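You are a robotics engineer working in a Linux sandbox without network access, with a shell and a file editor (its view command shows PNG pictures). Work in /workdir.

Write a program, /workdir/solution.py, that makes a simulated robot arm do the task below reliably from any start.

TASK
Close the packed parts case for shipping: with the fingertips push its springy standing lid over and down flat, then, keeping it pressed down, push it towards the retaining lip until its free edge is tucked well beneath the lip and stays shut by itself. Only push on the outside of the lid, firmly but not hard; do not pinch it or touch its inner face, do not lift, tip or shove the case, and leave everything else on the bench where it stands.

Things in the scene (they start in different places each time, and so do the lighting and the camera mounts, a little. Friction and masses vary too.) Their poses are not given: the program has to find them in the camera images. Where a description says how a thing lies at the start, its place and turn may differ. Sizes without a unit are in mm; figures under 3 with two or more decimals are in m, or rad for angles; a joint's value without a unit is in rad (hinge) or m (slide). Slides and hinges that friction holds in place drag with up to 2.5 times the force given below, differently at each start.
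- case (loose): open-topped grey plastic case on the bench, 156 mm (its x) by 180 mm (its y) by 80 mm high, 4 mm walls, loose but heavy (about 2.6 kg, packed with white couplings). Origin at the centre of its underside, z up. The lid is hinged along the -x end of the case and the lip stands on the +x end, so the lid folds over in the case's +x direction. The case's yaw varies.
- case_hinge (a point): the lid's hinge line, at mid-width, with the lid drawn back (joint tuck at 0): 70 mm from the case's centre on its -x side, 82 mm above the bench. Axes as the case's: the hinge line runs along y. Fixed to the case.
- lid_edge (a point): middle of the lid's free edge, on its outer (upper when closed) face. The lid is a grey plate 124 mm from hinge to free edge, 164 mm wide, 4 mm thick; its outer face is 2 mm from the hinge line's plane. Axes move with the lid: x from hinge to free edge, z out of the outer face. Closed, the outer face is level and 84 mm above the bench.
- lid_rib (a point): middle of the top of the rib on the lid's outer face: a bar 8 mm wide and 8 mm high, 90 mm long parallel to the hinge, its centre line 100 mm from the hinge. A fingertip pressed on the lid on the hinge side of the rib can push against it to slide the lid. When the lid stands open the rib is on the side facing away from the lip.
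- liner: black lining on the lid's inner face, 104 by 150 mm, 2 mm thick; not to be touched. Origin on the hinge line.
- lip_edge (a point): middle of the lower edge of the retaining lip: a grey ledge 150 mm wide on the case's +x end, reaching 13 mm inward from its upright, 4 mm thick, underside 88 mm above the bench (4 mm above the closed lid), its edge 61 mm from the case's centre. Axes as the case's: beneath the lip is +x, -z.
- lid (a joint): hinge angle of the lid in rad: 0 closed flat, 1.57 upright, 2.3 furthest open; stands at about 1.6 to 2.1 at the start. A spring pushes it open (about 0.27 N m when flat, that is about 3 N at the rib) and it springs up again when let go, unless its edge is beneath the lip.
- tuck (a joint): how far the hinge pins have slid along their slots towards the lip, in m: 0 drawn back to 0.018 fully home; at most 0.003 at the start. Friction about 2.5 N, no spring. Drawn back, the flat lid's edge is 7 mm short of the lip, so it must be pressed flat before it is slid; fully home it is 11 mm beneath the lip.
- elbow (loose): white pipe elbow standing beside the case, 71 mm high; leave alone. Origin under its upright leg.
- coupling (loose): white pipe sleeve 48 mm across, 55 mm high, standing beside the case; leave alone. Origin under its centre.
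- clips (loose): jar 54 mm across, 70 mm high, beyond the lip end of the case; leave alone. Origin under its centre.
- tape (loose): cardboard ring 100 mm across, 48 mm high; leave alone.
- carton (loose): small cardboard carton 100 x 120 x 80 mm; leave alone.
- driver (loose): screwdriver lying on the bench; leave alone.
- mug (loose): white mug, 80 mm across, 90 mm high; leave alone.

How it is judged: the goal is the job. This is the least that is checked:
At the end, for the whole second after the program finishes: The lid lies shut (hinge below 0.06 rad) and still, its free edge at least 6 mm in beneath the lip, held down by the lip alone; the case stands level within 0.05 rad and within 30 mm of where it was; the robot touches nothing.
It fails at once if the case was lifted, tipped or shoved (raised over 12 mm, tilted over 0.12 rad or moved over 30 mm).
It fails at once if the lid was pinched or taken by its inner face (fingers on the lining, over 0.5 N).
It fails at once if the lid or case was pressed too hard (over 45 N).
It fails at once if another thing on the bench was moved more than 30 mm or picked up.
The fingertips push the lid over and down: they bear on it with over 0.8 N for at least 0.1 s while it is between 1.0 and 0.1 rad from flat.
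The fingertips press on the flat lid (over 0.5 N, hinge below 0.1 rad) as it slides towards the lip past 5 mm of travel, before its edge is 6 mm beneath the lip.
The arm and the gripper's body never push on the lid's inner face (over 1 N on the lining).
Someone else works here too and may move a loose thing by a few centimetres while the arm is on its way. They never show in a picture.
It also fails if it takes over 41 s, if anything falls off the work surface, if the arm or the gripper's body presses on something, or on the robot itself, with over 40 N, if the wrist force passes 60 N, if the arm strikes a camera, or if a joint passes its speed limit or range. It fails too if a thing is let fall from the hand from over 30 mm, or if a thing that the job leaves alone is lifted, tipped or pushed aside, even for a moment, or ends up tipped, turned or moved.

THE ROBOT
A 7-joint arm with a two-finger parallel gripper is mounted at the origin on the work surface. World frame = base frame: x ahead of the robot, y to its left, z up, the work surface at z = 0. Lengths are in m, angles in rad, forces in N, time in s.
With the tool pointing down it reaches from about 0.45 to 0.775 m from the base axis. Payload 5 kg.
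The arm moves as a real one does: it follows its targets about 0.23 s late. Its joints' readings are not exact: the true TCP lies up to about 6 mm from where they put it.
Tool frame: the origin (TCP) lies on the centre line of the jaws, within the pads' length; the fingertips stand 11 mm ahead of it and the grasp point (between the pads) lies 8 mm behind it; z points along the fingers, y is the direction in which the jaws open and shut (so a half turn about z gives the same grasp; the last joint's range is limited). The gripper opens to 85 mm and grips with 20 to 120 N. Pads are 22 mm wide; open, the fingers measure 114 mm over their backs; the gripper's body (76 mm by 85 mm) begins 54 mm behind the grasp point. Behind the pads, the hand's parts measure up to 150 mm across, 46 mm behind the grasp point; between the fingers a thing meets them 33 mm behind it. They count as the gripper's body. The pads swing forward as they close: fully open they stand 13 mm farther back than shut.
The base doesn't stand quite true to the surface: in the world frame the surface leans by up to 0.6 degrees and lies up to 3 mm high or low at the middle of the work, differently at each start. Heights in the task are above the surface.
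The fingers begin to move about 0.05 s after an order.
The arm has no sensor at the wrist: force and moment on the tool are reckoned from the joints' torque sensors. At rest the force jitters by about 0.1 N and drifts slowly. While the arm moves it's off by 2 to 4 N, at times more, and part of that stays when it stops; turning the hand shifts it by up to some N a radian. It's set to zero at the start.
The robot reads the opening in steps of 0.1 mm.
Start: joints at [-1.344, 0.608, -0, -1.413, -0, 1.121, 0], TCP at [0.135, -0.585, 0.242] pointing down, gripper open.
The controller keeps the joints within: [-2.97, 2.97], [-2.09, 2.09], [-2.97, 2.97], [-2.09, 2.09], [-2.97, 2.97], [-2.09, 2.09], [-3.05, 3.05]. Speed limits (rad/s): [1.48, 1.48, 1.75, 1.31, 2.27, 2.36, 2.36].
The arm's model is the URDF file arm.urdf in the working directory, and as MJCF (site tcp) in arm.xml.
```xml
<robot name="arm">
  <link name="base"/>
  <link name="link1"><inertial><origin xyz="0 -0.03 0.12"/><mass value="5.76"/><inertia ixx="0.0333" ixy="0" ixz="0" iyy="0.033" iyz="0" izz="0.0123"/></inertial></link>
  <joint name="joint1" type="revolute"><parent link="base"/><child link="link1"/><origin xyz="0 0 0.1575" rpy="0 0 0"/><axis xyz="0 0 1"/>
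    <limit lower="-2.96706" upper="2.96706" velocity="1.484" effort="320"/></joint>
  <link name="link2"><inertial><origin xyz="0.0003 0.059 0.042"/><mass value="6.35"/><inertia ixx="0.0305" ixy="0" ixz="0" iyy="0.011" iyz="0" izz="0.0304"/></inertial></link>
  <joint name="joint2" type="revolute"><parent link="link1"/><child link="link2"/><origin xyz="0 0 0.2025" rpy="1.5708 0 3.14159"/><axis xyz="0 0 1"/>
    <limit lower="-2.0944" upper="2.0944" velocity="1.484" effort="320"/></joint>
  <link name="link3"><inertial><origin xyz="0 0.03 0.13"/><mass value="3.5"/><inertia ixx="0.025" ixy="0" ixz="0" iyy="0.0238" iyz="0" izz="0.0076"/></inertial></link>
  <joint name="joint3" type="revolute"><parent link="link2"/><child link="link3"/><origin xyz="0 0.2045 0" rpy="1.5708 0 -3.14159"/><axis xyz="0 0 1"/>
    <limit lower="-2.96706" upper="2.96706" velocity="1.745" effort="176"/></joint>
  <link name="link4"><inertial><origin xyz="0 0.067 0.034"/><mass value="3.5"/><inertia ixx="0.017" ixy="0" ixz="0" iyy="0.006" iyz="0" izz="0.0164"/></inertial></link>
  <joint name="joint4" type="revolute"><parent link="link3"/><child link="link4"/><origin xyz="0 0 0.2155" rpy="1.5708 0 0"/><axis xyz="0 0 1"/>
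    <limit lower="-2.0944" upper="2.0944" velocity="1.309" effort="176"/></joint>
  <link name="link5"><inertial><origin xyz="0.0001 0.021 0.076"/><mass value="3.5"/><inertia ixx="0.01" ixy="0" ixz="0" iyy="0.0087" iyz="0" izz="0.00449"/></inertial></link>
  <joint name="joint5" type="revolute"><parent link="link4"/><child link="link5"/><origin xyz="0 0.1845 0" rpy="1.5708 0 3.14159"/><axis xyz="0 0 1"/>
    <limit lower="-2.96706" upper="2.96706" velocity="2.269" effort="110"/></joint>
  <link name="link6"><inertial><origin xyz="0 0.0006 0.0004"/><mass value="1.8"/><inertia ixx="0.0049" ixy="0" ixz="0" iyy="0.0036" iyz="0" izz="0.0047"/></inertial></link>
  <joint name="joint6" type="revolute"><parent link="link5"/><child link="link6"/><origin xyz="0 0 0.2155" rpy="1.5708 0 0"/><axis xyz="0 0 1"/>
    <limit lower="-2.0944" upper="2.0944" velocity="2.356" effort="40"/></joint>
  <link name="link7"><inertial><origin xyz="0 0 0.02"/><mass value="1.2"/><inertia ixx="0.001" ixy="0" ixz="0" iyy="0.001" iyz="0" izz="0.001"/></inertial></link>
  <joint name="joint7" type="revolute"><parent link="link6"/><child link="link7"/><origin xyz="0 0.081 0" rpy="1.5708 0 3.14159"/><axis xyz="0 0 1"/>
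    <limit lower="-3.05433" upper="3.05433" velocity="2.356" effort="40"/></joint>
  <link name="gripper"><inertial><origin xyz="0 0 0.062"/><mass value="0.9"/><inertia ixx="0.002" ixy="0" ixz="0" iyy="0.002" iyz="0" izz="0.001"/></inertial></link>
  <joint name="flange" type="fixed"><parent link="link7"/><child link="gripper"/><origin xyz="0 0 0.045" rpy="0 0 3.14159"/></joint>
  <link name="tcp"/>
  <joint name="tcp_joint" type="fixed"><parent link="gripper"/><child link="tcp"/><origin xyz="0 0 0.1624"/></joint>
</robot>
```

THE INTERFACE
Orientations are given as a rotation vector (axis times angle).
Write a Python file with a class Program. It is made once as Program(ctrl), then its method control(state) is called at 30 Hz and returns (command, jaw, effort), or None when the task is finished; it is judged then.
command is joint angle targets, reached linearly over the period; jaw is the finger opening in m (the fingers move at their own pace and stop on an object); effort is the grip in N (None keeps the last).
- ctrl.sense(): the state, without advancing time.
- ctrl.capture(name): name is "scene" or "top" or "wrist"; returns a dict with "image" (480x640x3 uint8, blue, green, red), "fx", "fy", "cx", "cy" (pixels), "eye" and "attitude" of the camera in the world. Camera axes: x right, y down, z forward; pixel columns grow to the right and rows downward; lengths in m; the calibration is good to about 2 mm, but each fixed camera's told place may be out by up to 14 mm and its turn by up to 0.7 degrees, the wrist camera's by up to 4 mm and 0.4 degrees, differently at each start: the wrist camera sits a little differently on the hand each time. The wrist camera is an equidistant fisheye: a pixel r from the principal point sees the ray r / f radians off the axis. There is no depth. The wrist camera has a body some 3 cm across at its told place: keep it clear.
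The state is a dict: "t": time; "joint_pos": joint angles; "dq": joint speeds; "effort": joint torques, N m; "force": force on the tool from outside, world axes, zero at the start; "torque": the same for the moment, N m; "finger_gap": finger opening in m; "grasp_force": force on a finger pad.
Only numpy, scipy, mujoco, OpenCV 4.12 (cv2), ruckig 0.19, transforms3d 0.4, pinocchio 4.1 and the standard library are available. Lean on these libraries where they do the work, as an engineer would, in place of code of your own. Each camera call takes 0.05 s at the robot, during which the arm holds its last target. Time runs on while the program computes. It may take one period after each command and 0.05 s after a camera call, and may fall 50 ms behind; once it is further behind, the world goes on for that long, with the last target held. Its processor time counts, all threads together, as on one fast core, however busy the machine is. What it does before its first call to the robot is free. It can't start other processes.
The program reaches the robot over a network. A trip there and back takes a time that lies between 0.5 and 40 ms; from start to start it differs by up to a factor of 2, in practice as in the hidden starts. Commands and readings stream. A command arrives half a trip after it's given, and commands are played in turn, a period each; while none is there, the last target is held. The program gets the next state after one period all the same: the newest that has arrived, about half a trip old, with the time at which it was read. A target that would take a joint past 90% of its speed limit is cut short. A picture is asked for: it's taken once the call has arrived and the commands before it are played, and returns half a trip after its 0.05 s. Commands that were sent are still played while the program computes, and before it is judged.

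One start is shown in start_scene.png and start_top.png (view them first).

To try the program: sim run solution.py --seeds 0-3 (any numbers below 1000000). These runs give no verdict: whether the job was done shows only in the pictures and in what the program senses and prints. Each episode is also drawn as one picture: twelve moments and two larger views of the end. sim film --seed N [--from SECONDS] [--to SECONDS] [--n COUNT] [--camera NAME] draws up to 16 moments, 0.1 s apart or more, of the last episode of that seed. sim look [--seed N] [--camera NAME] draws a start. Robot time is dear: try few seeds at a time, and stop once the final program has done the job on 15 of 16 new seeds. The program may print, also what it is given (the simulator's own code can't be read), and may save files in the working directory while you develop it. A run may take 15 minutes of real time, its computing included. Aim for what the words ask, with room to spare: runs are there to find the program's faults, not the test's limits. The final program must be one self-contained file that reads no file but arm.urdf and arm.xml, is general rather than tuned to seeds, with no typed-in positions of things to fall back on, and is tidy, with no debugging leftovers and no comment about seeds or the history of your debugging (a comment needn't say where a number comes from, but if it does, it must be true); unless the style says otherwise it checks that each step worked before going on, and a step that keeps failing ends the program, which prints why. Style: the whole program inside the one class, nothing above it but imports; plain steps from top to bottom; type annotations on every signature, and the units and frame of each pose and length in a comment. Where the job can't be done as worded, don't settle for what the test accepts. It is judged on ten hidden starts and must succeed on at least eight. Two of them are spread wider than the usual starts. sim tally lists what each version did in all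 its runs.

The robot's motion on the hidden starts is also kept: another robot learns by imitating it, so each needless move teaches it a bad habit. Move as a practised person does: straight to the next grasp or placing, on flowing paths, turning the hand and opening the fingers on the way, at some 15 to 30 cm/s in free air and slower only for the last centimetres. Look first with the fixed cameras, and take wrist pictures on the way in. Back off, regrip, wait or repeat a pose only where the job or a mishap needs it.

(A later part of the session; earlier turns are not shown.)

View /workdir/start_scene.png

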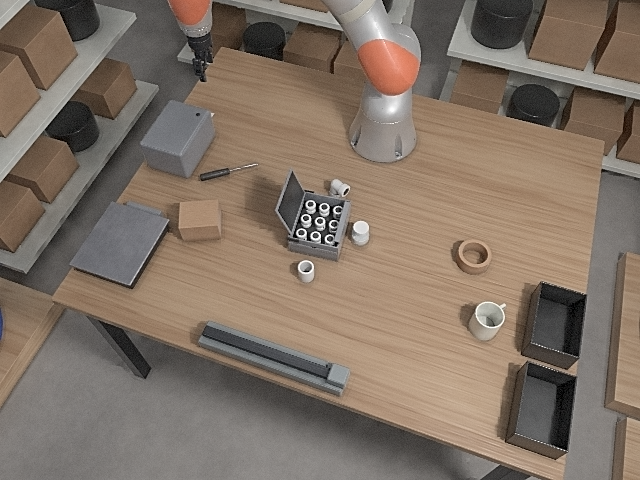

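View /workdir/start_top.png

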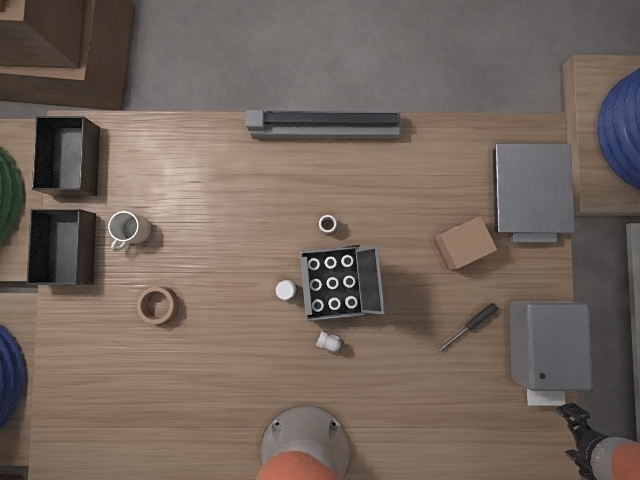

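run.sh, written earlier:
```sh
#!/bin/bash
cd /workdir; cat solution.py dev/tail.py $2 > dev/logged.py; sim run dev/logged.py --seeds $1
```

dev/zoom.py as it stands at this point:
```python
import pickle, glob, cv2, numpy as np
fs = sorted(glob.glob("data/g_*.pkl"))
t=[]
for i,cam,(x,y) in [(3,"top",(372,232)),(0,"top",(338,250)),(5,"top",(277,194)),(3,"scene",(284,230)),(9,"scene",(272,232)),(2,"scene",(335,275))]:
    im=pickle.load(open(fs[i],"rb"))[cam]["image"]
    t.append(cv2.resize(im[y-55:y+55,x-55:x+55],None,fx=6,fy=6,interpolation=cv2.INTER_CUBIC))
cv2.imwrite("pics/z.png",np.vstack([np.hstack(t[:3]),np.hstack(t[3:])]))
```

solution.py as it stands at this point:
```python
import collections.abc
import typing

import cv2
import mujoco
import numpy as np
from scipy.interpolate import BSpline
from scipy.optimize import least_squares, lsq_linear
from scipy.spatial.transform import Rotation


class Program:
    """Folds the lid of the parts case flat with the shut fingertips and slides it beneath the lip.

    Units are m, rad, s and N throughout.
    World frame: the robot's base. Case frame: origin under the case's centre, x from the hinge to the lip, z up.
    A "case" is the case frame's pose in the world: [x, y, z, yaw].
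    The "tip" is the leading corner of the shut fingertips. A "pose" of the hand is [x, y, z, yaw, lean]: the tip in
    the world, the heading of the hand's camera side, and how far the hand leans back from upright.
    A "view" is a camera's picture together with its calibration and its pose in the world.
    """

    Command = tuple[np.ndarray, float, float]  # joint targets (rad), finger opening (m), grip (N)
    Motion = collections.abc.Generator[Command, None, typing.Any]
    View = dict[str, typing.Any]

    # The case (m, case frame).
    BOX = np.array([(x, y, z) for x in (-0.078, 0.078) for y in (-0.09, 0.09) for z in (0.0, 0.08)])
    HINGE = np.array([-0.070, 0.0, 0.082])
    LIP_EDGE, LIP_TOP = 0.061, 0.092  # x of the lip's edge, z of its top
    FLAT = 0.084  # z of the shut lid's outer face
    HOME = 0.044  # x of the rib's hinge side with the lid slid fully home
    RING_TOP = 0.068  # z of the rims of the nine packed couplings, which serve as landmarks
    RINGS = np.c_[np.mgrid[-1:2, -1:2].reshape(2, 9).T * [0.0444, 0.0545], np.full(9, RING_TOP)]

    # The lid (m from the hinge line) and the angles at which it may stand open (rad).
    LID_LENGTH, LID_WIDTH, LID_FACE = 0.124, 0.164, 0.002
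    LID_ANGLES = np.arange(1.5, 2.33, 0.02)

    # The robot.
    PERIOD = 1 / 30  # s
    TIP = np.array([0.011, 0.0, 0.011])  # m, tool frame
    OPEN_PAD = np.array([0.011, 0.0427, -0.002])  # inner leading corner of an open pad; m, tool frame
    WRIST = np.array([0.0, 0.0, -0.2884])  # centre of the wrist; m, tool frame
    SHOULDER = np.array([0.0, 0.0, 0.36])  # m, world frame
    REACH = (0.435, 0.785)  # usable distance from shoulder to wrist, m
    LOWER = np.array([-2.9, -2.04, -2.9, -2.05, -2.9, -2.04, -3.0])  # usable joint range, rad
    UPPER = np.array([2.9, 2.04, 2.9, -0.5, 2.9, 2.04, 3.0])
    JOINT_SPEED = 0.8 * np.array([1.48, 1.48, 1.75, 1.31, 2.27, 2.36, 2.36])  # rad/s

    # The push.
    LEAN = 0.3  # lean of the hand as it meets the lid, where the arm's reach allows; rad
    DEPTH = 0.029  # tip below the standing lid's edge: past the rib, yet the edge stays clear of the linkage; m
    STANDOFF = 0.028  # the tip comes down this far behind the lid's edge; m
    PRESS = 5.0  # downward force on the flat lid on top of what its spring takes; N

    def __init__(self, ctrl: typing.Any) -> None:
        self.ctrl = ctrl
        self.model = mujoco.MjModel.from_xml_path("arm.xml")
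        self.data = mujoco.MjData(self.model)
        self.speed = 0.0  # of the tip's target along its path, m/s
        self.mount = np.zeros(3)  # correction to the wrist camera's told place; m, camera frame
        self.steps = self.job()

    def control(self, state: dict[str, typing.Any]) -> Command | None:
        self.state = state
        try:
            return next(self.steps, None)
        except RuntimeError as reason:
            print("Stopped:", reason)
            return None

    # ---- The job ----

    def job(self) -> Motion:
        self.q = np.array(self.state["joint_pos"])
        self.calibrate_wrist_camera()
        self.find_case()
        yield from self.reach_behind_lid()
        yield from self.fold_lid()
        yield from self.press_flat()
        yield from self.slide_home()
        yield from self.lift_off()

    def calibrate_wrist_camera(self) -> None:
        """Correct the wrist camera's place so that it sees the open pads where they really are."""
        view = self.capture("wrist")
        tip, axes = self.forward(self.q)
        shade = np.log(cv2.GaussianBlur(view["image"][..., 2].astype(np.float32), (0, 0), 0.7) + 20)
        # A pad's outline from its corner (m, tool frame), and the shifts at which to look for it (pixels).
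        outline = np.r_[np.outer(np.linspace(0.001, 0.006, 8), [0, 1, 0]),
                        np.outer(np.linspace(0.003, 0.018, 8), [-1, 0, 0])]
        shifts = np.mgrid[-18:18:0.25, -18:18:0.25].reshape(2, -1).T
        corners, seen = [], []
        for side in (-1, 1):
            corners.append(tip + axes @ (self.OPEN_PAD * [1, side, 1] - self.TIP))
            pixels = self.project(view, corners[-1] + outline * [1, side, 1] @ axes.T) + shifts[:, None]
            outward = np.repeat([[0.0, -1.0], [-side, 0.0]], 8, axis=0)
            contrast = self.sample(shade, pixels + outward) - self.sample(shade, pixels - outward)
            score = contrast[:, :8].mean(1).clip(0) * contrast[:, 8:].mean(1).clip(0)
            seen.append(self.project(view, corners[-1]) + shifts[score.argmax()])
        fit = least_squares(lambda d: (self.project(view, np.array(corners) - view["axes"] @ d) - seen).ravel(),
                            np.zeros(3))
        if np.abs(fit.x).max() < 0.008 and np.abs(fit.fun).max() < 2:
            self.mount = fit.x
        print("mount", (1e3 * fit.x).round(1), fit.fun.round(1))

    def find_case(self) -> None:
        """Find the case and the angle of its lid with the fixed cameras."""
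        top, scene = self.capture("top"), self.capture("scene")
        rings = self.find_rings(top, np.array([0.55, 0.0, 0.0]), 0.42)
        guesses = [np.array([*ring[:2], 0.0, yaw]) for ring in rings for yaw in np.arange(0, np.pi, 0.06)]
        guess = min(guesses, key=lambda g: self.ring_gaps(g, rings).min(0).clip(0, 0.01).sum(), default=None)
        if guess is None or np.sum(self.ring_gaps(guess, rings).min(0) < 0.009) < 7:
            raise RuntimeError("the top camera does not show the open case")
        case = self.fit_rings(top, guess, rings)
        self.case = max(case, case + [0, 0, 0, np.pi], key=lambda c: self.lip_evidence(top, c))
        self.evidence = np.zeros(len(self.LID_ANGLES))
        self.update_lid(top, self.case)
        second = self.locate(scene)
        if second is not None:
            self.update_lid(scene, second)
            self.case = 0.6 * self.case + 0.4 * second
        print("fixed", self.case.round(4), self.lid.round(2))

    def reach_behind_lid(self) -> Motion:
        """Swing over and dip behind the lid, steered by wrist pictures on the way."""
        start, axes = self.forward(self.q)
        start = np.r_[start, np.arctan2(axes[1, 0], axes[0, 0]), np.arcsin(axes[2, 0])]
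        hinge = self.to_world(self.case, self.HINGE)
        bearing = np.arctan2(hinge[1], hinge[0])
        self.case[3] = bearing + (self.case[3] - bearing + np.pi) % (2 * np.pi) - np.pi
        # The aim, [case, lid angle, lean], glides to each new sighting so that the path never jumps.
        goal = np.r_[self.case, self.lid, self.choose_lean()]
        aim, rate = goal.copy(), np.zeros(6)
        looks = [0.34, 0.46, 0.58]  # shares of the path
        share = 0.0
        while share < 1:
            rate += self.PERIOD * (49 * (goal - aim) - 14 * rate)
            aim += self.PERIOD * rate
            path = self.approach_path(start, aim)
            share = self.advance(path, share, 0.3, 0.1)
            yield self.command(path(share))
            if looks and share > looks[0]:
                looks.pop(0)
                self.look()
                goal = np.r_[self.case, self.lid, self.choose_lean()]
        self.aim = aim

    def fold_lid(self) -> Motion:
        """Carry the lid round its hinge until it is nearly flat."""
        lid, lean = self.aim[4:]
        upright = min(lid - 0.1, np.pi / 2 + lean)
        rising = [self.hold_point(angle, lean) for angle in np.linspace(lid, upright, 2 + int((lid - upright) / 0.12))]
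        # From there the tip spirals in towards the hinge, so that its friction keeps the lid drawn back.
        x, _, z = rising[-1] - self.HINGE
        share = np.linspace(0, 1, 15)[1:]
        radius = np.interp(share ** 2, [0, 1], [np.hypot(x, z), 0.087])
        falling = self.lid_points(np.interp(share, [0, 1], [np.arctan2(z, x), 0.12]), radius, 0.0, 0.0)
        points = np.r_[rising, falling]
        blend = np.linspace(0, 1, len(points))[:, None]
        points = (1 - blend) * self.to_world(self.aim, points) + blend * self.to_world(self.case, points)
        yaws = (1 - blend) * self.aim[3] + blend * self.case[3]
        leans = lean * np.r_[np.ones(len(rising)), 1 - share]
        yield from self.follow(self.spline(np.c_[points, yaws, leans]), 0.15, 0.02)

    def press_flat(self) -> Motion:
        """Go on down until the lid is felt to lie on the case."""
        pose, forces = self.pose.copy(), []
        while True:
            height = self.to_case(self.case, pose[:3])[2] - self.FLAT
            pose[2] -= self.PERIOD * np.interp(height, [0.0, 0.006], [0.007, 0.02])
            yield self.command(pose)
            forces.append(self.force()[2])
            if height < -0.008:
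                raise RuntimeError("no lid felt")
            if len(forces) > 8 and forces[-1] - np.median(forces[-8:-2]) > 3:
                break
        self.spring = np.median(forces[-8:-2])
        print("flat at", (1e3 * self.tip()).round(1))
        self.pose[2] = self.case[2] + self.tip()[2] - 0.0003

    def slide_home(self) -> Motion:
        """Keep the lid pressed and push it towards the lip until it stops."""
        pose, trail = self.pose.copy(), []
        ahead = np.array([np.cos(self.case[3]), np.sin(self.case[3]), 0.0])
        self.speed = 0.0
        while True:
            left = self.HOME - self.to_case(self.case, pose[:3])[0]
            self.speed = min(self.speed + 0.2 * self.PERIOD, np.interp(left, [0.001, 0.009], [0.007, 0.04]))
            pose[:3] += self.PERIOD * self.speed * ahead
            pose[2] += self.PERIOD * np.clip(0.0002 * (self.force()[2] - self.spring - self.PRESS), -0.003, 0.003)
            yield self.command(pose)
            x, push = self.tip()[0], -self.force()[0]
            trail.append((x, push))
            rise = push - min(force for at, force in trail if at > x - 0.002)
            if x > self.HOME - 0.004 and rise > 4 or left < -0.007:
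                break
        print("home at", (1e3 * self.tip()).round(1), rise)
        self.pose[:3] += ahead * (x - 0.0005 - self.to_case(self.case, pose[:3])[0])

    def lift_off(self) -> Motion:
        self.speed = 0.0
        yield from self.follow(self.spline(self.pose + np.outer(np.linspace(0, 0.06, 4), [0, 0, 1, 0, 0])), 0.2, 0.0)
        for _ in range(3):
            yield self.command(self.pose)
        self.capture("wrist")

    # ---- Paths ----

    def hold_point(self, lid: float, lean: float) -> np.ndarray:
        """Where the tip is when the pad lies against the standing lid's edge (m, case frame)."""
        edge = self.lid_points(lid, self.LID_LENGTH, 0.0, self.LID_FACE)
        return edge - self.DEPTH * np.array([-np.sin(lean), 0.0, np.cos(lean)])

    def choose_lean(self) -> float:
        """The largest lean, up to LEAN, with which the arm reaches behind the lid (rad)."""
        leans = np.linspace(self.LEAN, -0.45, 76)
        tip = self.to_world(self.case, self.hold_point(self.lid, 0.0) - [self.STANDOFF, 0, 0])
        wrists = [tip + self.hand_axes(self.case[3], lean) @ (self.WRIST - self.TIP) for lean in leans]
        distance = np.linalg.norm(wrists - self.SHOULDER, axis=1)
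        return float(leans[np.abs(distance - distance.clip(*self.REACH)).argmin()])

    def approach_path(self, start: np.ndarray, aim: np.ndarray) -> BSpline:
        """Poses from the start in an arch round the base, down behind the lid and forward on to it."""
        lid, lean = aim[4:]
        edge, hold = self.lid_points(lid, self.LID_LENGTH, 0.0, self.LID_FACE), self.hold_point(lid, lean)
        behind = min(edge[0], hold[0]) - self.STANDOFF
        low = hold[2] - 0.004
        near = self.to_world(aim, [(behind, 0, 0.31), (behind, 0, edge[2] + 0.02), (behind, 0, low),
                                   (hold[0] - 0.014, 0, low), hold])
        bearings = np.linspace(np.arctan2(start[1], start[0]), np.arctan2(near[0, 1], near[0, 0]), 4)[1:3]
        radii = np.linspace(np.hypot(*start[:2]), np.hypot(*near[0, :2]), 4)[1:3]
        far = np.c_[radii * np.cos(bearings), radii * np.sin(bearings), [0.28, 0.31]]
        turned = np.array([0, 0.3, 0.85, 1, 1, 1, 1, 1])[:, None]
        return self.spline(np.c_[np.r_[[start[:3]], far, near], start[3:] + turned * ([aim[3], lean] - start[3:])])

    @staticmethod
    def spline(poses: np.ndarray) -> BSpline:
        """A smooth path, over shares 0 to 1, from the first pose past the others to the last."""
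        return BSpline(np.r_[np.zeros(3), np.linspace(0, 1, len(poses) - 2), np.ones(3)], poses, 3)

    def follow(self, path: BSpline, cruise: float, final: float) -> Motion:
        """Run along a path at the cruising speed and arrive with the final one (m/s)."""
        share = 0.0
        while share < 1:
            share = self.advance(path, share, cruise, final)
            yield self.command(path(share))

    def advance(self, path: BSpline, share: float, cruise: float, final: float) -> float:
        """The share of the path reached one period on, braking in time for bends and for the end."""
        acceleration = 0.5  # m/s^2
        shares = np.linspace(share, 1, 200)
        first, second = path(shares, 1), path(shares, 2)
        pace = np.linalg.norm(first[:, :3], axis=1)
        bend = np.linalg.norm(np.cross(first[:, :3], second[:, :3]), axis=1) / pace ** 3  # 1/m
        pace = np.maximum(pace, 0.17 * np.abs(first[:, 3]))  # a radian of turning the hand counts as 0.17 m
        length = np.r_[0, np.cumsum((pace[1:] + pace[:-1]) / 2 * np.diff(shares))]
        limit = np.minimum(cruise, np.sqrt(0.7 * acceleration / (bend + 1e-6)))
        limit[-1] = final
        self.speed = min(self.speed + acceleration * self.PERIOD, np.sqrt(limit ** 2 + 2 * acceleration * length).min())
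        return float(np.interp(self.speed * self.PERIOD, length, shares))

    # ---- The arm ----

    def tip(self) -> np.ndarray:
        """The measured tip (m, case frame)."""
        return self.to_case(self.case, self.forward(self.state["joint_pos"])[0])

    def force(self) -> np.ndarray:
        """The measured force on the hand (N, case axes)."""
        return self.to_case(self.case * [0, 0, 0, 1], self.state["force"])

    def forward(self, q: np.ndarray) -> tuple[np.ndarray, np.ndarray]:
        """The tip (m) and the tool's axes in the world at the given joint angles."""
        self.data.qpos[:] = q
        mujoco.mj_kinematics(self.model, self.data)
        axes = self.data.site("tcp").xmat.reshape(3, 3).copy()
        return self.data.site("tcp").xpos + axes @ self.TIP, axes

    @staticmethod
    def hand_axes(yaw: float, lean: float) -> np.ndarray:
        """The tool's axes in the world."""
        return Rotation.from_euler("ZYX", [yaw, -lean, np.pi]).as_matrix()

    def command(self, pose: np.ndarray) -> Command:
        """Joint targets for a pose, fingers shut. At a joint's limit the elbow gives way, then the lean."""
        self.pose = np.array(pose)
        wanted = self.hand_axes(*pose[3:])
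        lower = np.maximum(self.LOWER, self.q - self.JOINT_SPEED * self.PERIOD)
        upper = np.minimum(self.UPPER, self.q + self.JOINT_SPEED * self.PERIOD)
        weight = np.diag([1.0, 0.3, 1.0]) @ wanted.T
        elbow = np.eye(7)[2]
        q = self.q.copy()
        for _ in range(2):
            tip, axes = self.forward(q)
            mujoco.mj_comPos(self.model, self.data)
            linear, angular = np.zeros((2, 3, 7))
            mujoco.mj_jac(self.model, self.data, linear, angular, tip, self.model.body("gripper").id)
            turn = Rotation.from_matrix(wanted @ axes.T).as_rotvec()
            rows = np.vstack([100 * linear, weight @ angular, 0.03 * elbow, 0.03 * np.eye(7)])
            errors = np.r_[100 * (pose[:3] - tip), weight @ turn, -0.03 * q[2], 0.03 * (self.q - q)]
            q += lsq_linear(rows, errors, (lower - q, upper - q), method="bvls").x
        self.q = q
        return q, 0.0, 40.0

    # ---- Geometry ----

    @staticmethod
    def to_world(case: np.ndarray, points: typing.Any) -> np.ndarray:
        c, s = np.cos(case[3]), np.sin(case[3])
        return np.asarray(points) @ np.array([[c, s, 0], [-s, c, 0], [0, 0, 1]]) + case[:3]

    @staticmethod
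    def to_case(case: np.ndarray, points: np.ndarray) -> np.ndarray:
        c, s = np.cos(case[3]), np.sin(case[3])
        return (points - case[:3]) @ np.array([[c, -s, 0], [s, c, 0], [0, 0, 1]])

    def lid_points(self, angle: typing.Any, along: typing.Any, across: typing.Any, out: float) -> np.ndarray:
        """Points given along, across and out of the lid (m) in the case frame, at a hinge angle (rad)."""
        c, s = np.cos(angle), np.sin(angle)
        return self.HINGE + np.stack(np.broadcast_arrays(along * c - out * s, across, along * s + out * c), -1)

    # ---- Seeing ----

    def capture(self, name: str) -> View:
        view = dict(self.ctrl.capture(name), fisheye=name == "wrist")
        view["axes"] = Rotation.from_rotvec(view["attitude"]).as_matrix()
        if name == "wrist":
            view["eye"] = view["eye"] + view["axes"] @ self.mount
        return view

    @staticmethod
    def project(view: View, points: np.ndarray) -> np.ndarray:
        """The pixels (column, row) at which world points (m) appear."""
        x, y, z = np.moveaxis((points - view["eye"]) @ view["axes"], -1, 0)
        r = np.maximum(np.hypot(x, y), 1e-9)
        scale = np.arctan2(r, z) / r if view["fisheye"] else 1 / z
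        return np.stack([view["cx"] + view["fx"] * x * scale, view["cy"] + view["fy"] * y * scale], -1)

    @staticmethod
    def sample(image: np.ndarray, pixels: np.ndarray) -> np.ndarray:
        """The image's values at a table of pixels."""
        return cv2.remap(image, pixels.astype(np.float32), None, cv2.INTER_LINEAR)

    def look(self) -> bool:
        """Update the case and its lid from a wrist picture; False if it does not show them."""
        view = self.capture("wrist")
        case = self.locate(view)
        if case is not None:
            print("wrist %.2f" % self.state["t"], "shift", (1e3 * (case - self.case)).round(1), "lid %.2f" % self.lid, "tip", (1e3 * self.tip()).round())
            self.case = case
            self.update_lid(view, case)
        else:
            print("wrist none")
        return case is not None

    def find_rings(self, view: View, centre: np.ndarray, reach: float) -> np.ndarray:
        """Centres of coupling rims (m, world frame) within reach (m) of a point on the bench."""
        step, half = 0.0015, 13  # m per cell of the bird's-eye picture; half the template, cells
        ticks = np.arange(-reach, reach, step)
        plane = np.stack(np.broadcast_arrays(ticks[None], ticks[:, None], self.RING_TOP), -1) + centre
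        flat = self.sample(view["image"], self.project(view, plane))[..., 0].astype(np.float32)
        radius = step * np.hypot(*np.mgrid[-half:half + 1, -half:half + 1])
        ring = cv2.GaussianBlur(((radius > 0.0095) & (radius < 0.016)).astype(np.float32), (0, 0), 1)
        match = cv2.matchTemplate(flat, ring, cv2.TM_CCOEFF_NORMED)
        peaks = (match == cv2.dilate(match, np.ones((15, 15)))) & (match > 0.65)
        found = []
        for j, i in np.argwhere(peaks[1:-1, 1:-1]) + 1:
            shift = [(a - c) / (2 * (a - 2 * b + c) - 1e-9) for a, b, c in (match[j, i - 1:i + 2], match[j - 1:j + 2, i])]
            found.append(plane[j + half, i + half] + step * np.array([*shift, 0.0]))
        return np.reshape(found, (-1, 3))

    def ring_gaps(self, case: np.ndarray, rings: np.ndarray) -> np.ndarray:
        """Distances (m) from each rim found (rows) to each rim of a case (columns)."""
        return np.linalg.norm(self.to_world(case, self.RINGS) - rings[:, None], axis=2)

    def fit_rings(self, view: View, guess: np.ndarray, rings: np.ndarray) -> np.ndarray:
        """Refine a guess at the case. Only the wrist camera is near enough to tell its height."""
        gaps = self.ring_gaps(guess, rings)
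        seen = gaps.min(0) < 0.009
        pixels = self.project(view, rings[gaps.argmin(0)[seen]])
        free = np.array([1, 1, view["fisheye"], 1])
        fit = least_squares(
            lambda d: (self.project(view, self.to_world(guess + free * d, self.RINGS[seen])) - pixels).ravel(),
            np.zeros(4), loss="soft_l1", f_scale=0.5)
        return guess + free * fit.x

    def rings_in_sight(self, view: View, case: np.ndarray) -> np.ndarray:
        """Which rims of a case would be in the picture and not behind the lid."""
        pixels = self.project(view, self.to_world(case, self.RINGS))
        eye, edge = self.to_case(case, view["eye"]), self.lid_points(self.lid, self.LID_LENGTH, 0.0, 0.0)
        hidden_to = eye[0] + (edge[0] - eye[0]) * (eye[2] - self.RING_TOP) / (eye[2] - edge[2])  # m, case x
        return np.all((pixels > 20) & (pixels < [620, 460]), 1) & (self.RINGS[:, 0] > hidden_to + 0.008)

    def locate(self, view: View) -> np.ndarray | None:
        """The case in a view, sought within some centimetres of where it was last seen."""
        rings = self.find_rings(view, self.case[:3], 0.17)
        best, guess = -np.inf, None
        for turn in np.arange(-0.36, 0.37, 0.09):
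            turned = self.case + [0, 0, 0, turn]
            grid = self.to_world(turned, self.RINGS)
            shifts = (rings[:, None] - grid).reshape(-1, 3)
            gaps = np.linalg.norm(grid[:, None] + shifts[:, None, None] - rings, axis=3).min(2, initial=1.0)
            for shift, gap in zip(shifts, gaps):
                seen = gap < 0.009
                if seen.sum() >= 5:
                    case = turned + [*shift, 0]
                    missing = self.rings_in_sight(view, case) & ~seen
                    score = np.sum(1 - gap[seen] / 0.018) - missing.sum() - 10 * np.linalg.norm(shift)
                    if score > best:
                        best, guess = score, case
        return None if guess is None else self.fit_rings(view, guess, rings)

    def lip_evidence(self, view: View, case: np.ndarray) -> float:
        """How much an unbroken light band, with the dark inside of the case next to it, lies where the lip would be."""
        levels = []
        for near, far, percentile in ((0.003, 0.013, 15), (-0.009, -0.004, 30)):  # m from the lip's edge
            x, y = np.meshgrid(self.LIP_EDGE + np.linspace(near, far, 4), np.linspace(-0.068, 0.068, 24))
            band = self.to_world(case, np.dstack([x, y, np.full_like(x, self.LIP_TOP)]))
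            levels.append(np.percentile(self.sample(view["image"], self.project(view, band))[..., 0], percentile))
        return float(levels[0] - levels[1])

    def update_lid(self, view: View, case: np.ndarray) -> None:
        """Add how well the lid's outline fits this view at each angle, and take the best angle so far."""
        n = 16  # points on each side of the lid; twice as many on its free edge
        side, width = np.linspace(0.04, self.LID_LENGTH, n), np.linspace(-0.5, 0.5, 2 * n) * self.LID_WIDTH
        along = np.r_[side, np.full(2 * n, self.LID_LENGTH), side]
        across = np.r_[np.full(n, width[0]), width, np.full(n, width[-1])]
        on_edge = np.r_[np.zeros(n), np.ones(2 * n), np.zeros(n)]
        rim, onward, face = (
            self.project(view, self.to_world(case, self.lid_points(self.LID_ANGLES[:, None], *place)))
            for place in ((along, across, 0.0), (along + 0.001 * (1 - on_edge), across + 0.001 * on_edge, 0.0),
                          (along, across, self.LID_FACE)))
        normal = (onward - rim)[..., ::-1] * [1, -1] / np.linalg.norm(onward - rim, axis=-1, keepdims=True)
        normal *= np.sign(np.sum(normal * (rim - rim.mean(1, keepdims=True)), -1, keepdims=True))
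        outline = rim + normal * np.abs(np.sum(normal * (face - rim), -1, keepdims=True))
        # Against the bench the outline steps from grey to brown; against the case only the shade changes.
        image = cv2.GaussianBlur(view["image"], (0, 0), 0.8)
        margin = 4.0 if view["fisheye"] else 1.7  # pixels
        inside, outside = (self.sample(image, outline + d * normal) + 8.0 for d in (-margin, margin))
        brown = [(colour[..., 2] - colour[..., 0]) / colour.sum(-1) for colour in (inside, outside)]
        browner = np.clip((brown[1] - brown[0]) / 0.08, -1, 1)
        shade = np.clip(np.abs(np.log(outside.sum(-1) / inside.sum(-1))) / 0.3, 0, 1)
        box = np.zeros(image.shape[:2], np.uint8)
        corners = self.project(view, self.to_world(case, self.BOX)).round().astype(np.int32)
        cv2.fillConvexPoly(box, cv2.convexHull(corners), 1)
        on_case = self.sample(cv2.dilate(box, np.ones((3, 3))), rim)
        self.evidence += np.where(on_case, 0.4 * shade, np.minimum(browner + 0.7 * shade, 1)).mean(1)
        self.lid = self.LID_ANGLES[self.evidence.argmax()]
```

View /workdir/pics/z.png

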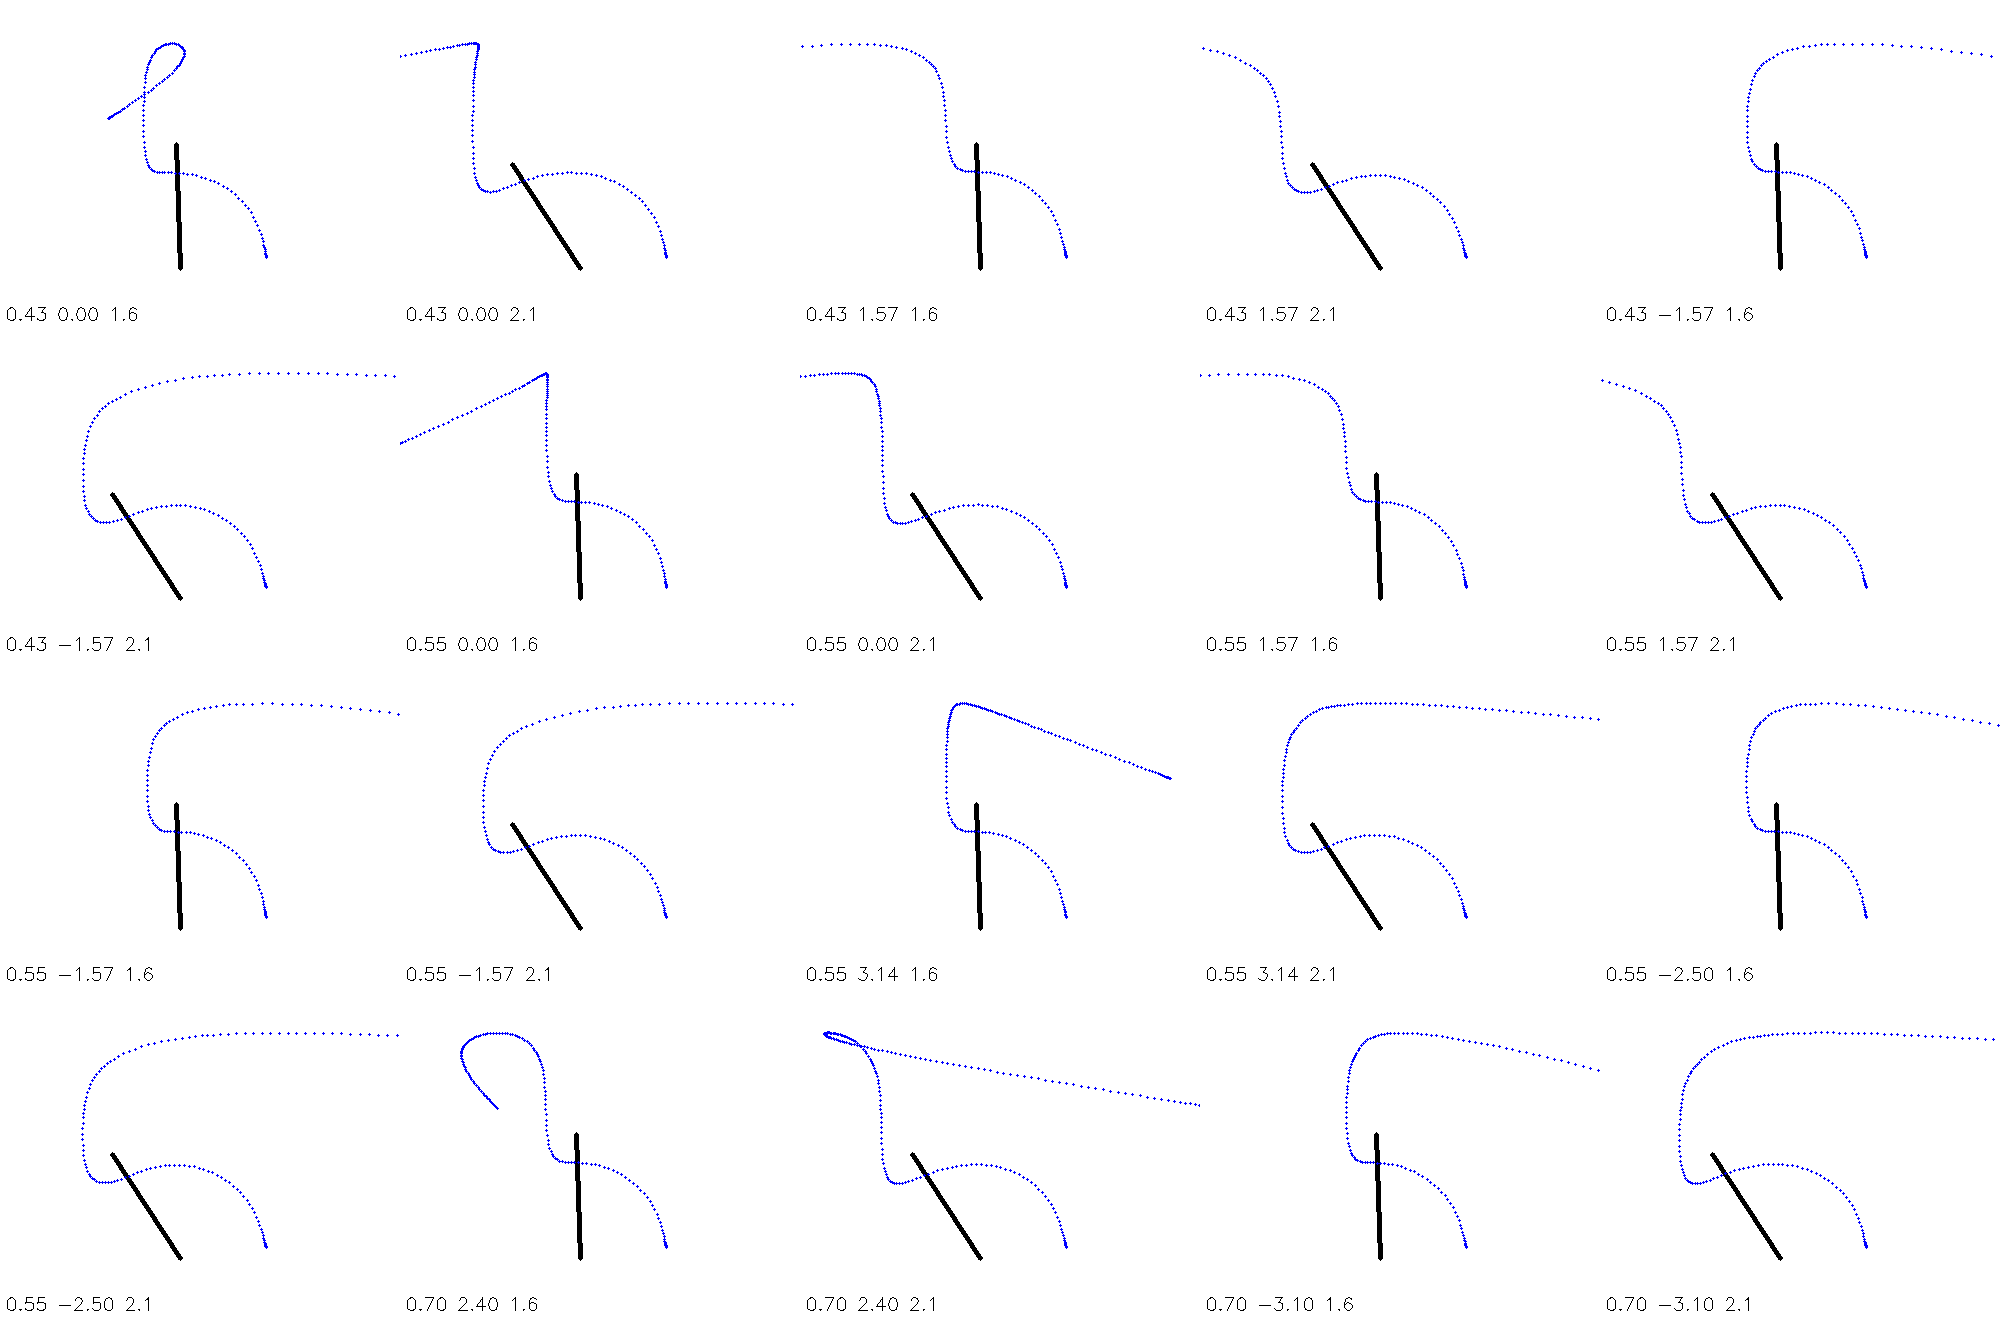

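```bash
cd /workdir; cat > dev/flatpic.py <<'E'
    def slide_home(self):
        self.capture("wrist")
        yield from Base.slide_home(self)
E
dev/run.sh 1-4 dev/flatpic.py
```

```text
seed 1: ran (10.6 s)
  peaks (forces smoothed over 0.04 s; joint_speed as a share of its limit): {'wrist_N': 13.75, 'joint_speed': 0.4}
  printed:
    mount [ 2.7 -2.6  0.5] [ 0.  -0.3  0.   0.3]
    fixed [0.652  0.027  0.     0.7908] 2.02
    wrist 2.51 shift [  2.  -13.9  -0.3   7.8] lid 2.02 tip [-277.  -66.  306.]
    wrist 2.93 shift [ 0.5  0.3  2.5 -1.2] lid 2.02 tip [-187.  -14.  294.]
    wrist 3.33 shift [ 0.3  1.  -0.6  0.2] lid 2.04 tip [-159.   -2.  259.]
    flat at [16.7 -0.2 83.9]
    home at [49.  -0.2 83.5] 0.48792432122889284
    log /workdir/logs/216247272.pkl
seed 2: ran (9.3 s)
  peaks (forces smoothed over 0.04 s; joint_speed as a share of its limit): {'wrist_N': 16.0, 'joint_speed': 0.44}
  printed:
    mount [-0.4 -3.5 -0.8] [-0.   0.4 -0.  -0.4]
    fixed [ 0.5127 -0.042   0.      6.1397] 1.7
    wrist 2.44 shift [  0.5 -13.3   0.9   6.1] lid 1.70 tip [ -94. -136.  307.]
    wrist 2.90 shift [ 1.3  1.1  0.2 -1.8] lid 1.70 tip [-112.  -28.  294.]
    wrist 3.23 shift [ 0.3  0.6 -0.9 -0.8] lid 1.70 tip [-119.   -6.  270.]
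    flat at [16.8  0.1 84.8]
    home at [42.7 -0.  84.4] 4.21209867373112
    log /workdir/logs/216249148.pkl
seed 3: ran (10.02 s)
  peaks (forces smoothed over 0.04 s; joint_speed as a share of its limit): {'wrist_N': 15.88, 'joint_speed': 0.66}
  printed:
    mount [ 0.1 -1.1  2.2] [ 0.  -0.5  0.   0.5]
    fixed [ 0.5529 -0.1517  0.      1.5925] 1.96
    wrist 2.17 shift [-3.4  1.8 -1.7  7.2] lid 1.96 tip [-240.   82.  306.]
    wrist 2.60 shift [ 1.1  1.2 -0.   0.2] lid 1.94 tip [-175.   21.  296.]
    wrist 2.96 shift [ 0.2  0.6 -0.2  0.4] lid 1.94 tip [-152.    4.  264.]
    flat at [16.4 -0.5 85.2]
    home at [48.9 -0.3 85.2] 0.45636253178489383
    log /workdir/logs/216246870.pkl
seed 4: ran (9.57 s)
  peaks (forces smoothed over 0.04 s; joint_speed as a share of its limit): {'wrist_N': 14.72, 'joint_speed': 0.38}
  printed:
    mount [ 0.   0.7 -1.9] [ 0.  -0.4  0.   0.4]
    fixed [ 0.5656 -0.078   0.      0.3372] 1.74
    wrist 2.24 shift [15.4 -4.   3.4 17. ] lid 1.74 tip [-191. -112.  306.]
    wrist 2.67 shift [ 0.9  0.8  2.4 -1.5] lid 1.72 tip [-149.  -27.  294.]
    wrist 3.02 shift [ 0.7  0.9 -0.6  1. ] lid 1.72 tip [-126.   -5.  267.]
    flat at [16.8 -0.2 83.9]
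    home at [45.4 -0.1 83.6] 5.372233403602129
    log /workdir/logs/216246568.pkl
seed 1 drawn, picture: /workdir/pics/film_18_1.png
seed 2 drawn, picture: /workdir/pics/film_18_2.png
seed 3 drawn, picture: /workdir/pics/film_18_3.png
seed 4 drawn, picture: /workdir/pics/film_18_4.png
4 run
```

```bash
cd /workdir; cat > dev/ends.py <<'E'
import sys,pickle,glob,cv2,numpy as np; sys.path[:0]=["."]
from solution import Program
from scipy.spatial.transform import Rotation as R
rows=[]; P=Program(None)
for f in sys.argv[1:]:
    L=pickle.load(open(f,"rb")); case=L["rows"][-1]["case"]
    class C:
        def capture(s,n): return s.v
    c=C(); P=Program(c); P.q=L["rows"][0]["joint_pos"]; c.v=L["views"][0][2]; P.calibrate_wrist_camera()
    t=[]
    for n,k,v in L["views"][-2:]:
        c.v=v; v=P.capture("wrist")
        X,Y=np.meshgrid(np.arange(90,10,-.3),np.arange(100,-100,-.3),indexing="ij")
        im=P.sample(v["image"],P.project(v,P.to_world(case,np.dstack([X/1e3,Y/1e3,X*0+.092]))))
        for x in(78,61,52,44,34,26): cv2.line(im,(300,int((90-x)/.3)),(340,int((90-x)/.3)),(0,255,0),1)
        t.append(im)
    pl=np.full((t[0].shape[0],600,3),255,np.uint8); H=pl.shape[0]
    Rr=[r for r in L["rows"] if r["step"] in("press_flat","slide_home","lift_off")]
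    F=np.array([P.to_case(case*[0,0,0,1],r["force"]) for r in Rr]); T=np.array([r["t"] for r in Rr]); T-=T[0]
    tip=np.array([P.to_case(case,P.forward(r["joint_pos"])[0]) for r in Rr])*1e3
    for n in range(0,26,5): cv2.line(pl,(0,H-40-n*9),(600,H-40-n*9),(220,220,220))
    for y,col in((F[-1,0]-F[:,0],(0,0,255)),(F[:,2]-F[-1,2],(255,0,0)),((tip[:,0]-14)/2,(0,160,0)),(tip[:,2]-84,(0,0,0))):
        cv2.polylines(pl,[np.int32(np.c_[T*170,H-40-y*9])],False,col,1)
    cv2.putText(pl,f[5:],(400,20),0,.5,(0,0,0))
    rows.append(np.hstack(t+[pl]))
cv2.imwrite("pics/z.png",np.vstack(rows))
E
python3 dev/ends.py logs/216247272.pkl logs/216249148.pkl logs/216246870.pkl logs/216246568.pkl >/dev/null
```

View /workdir/pics/z.png

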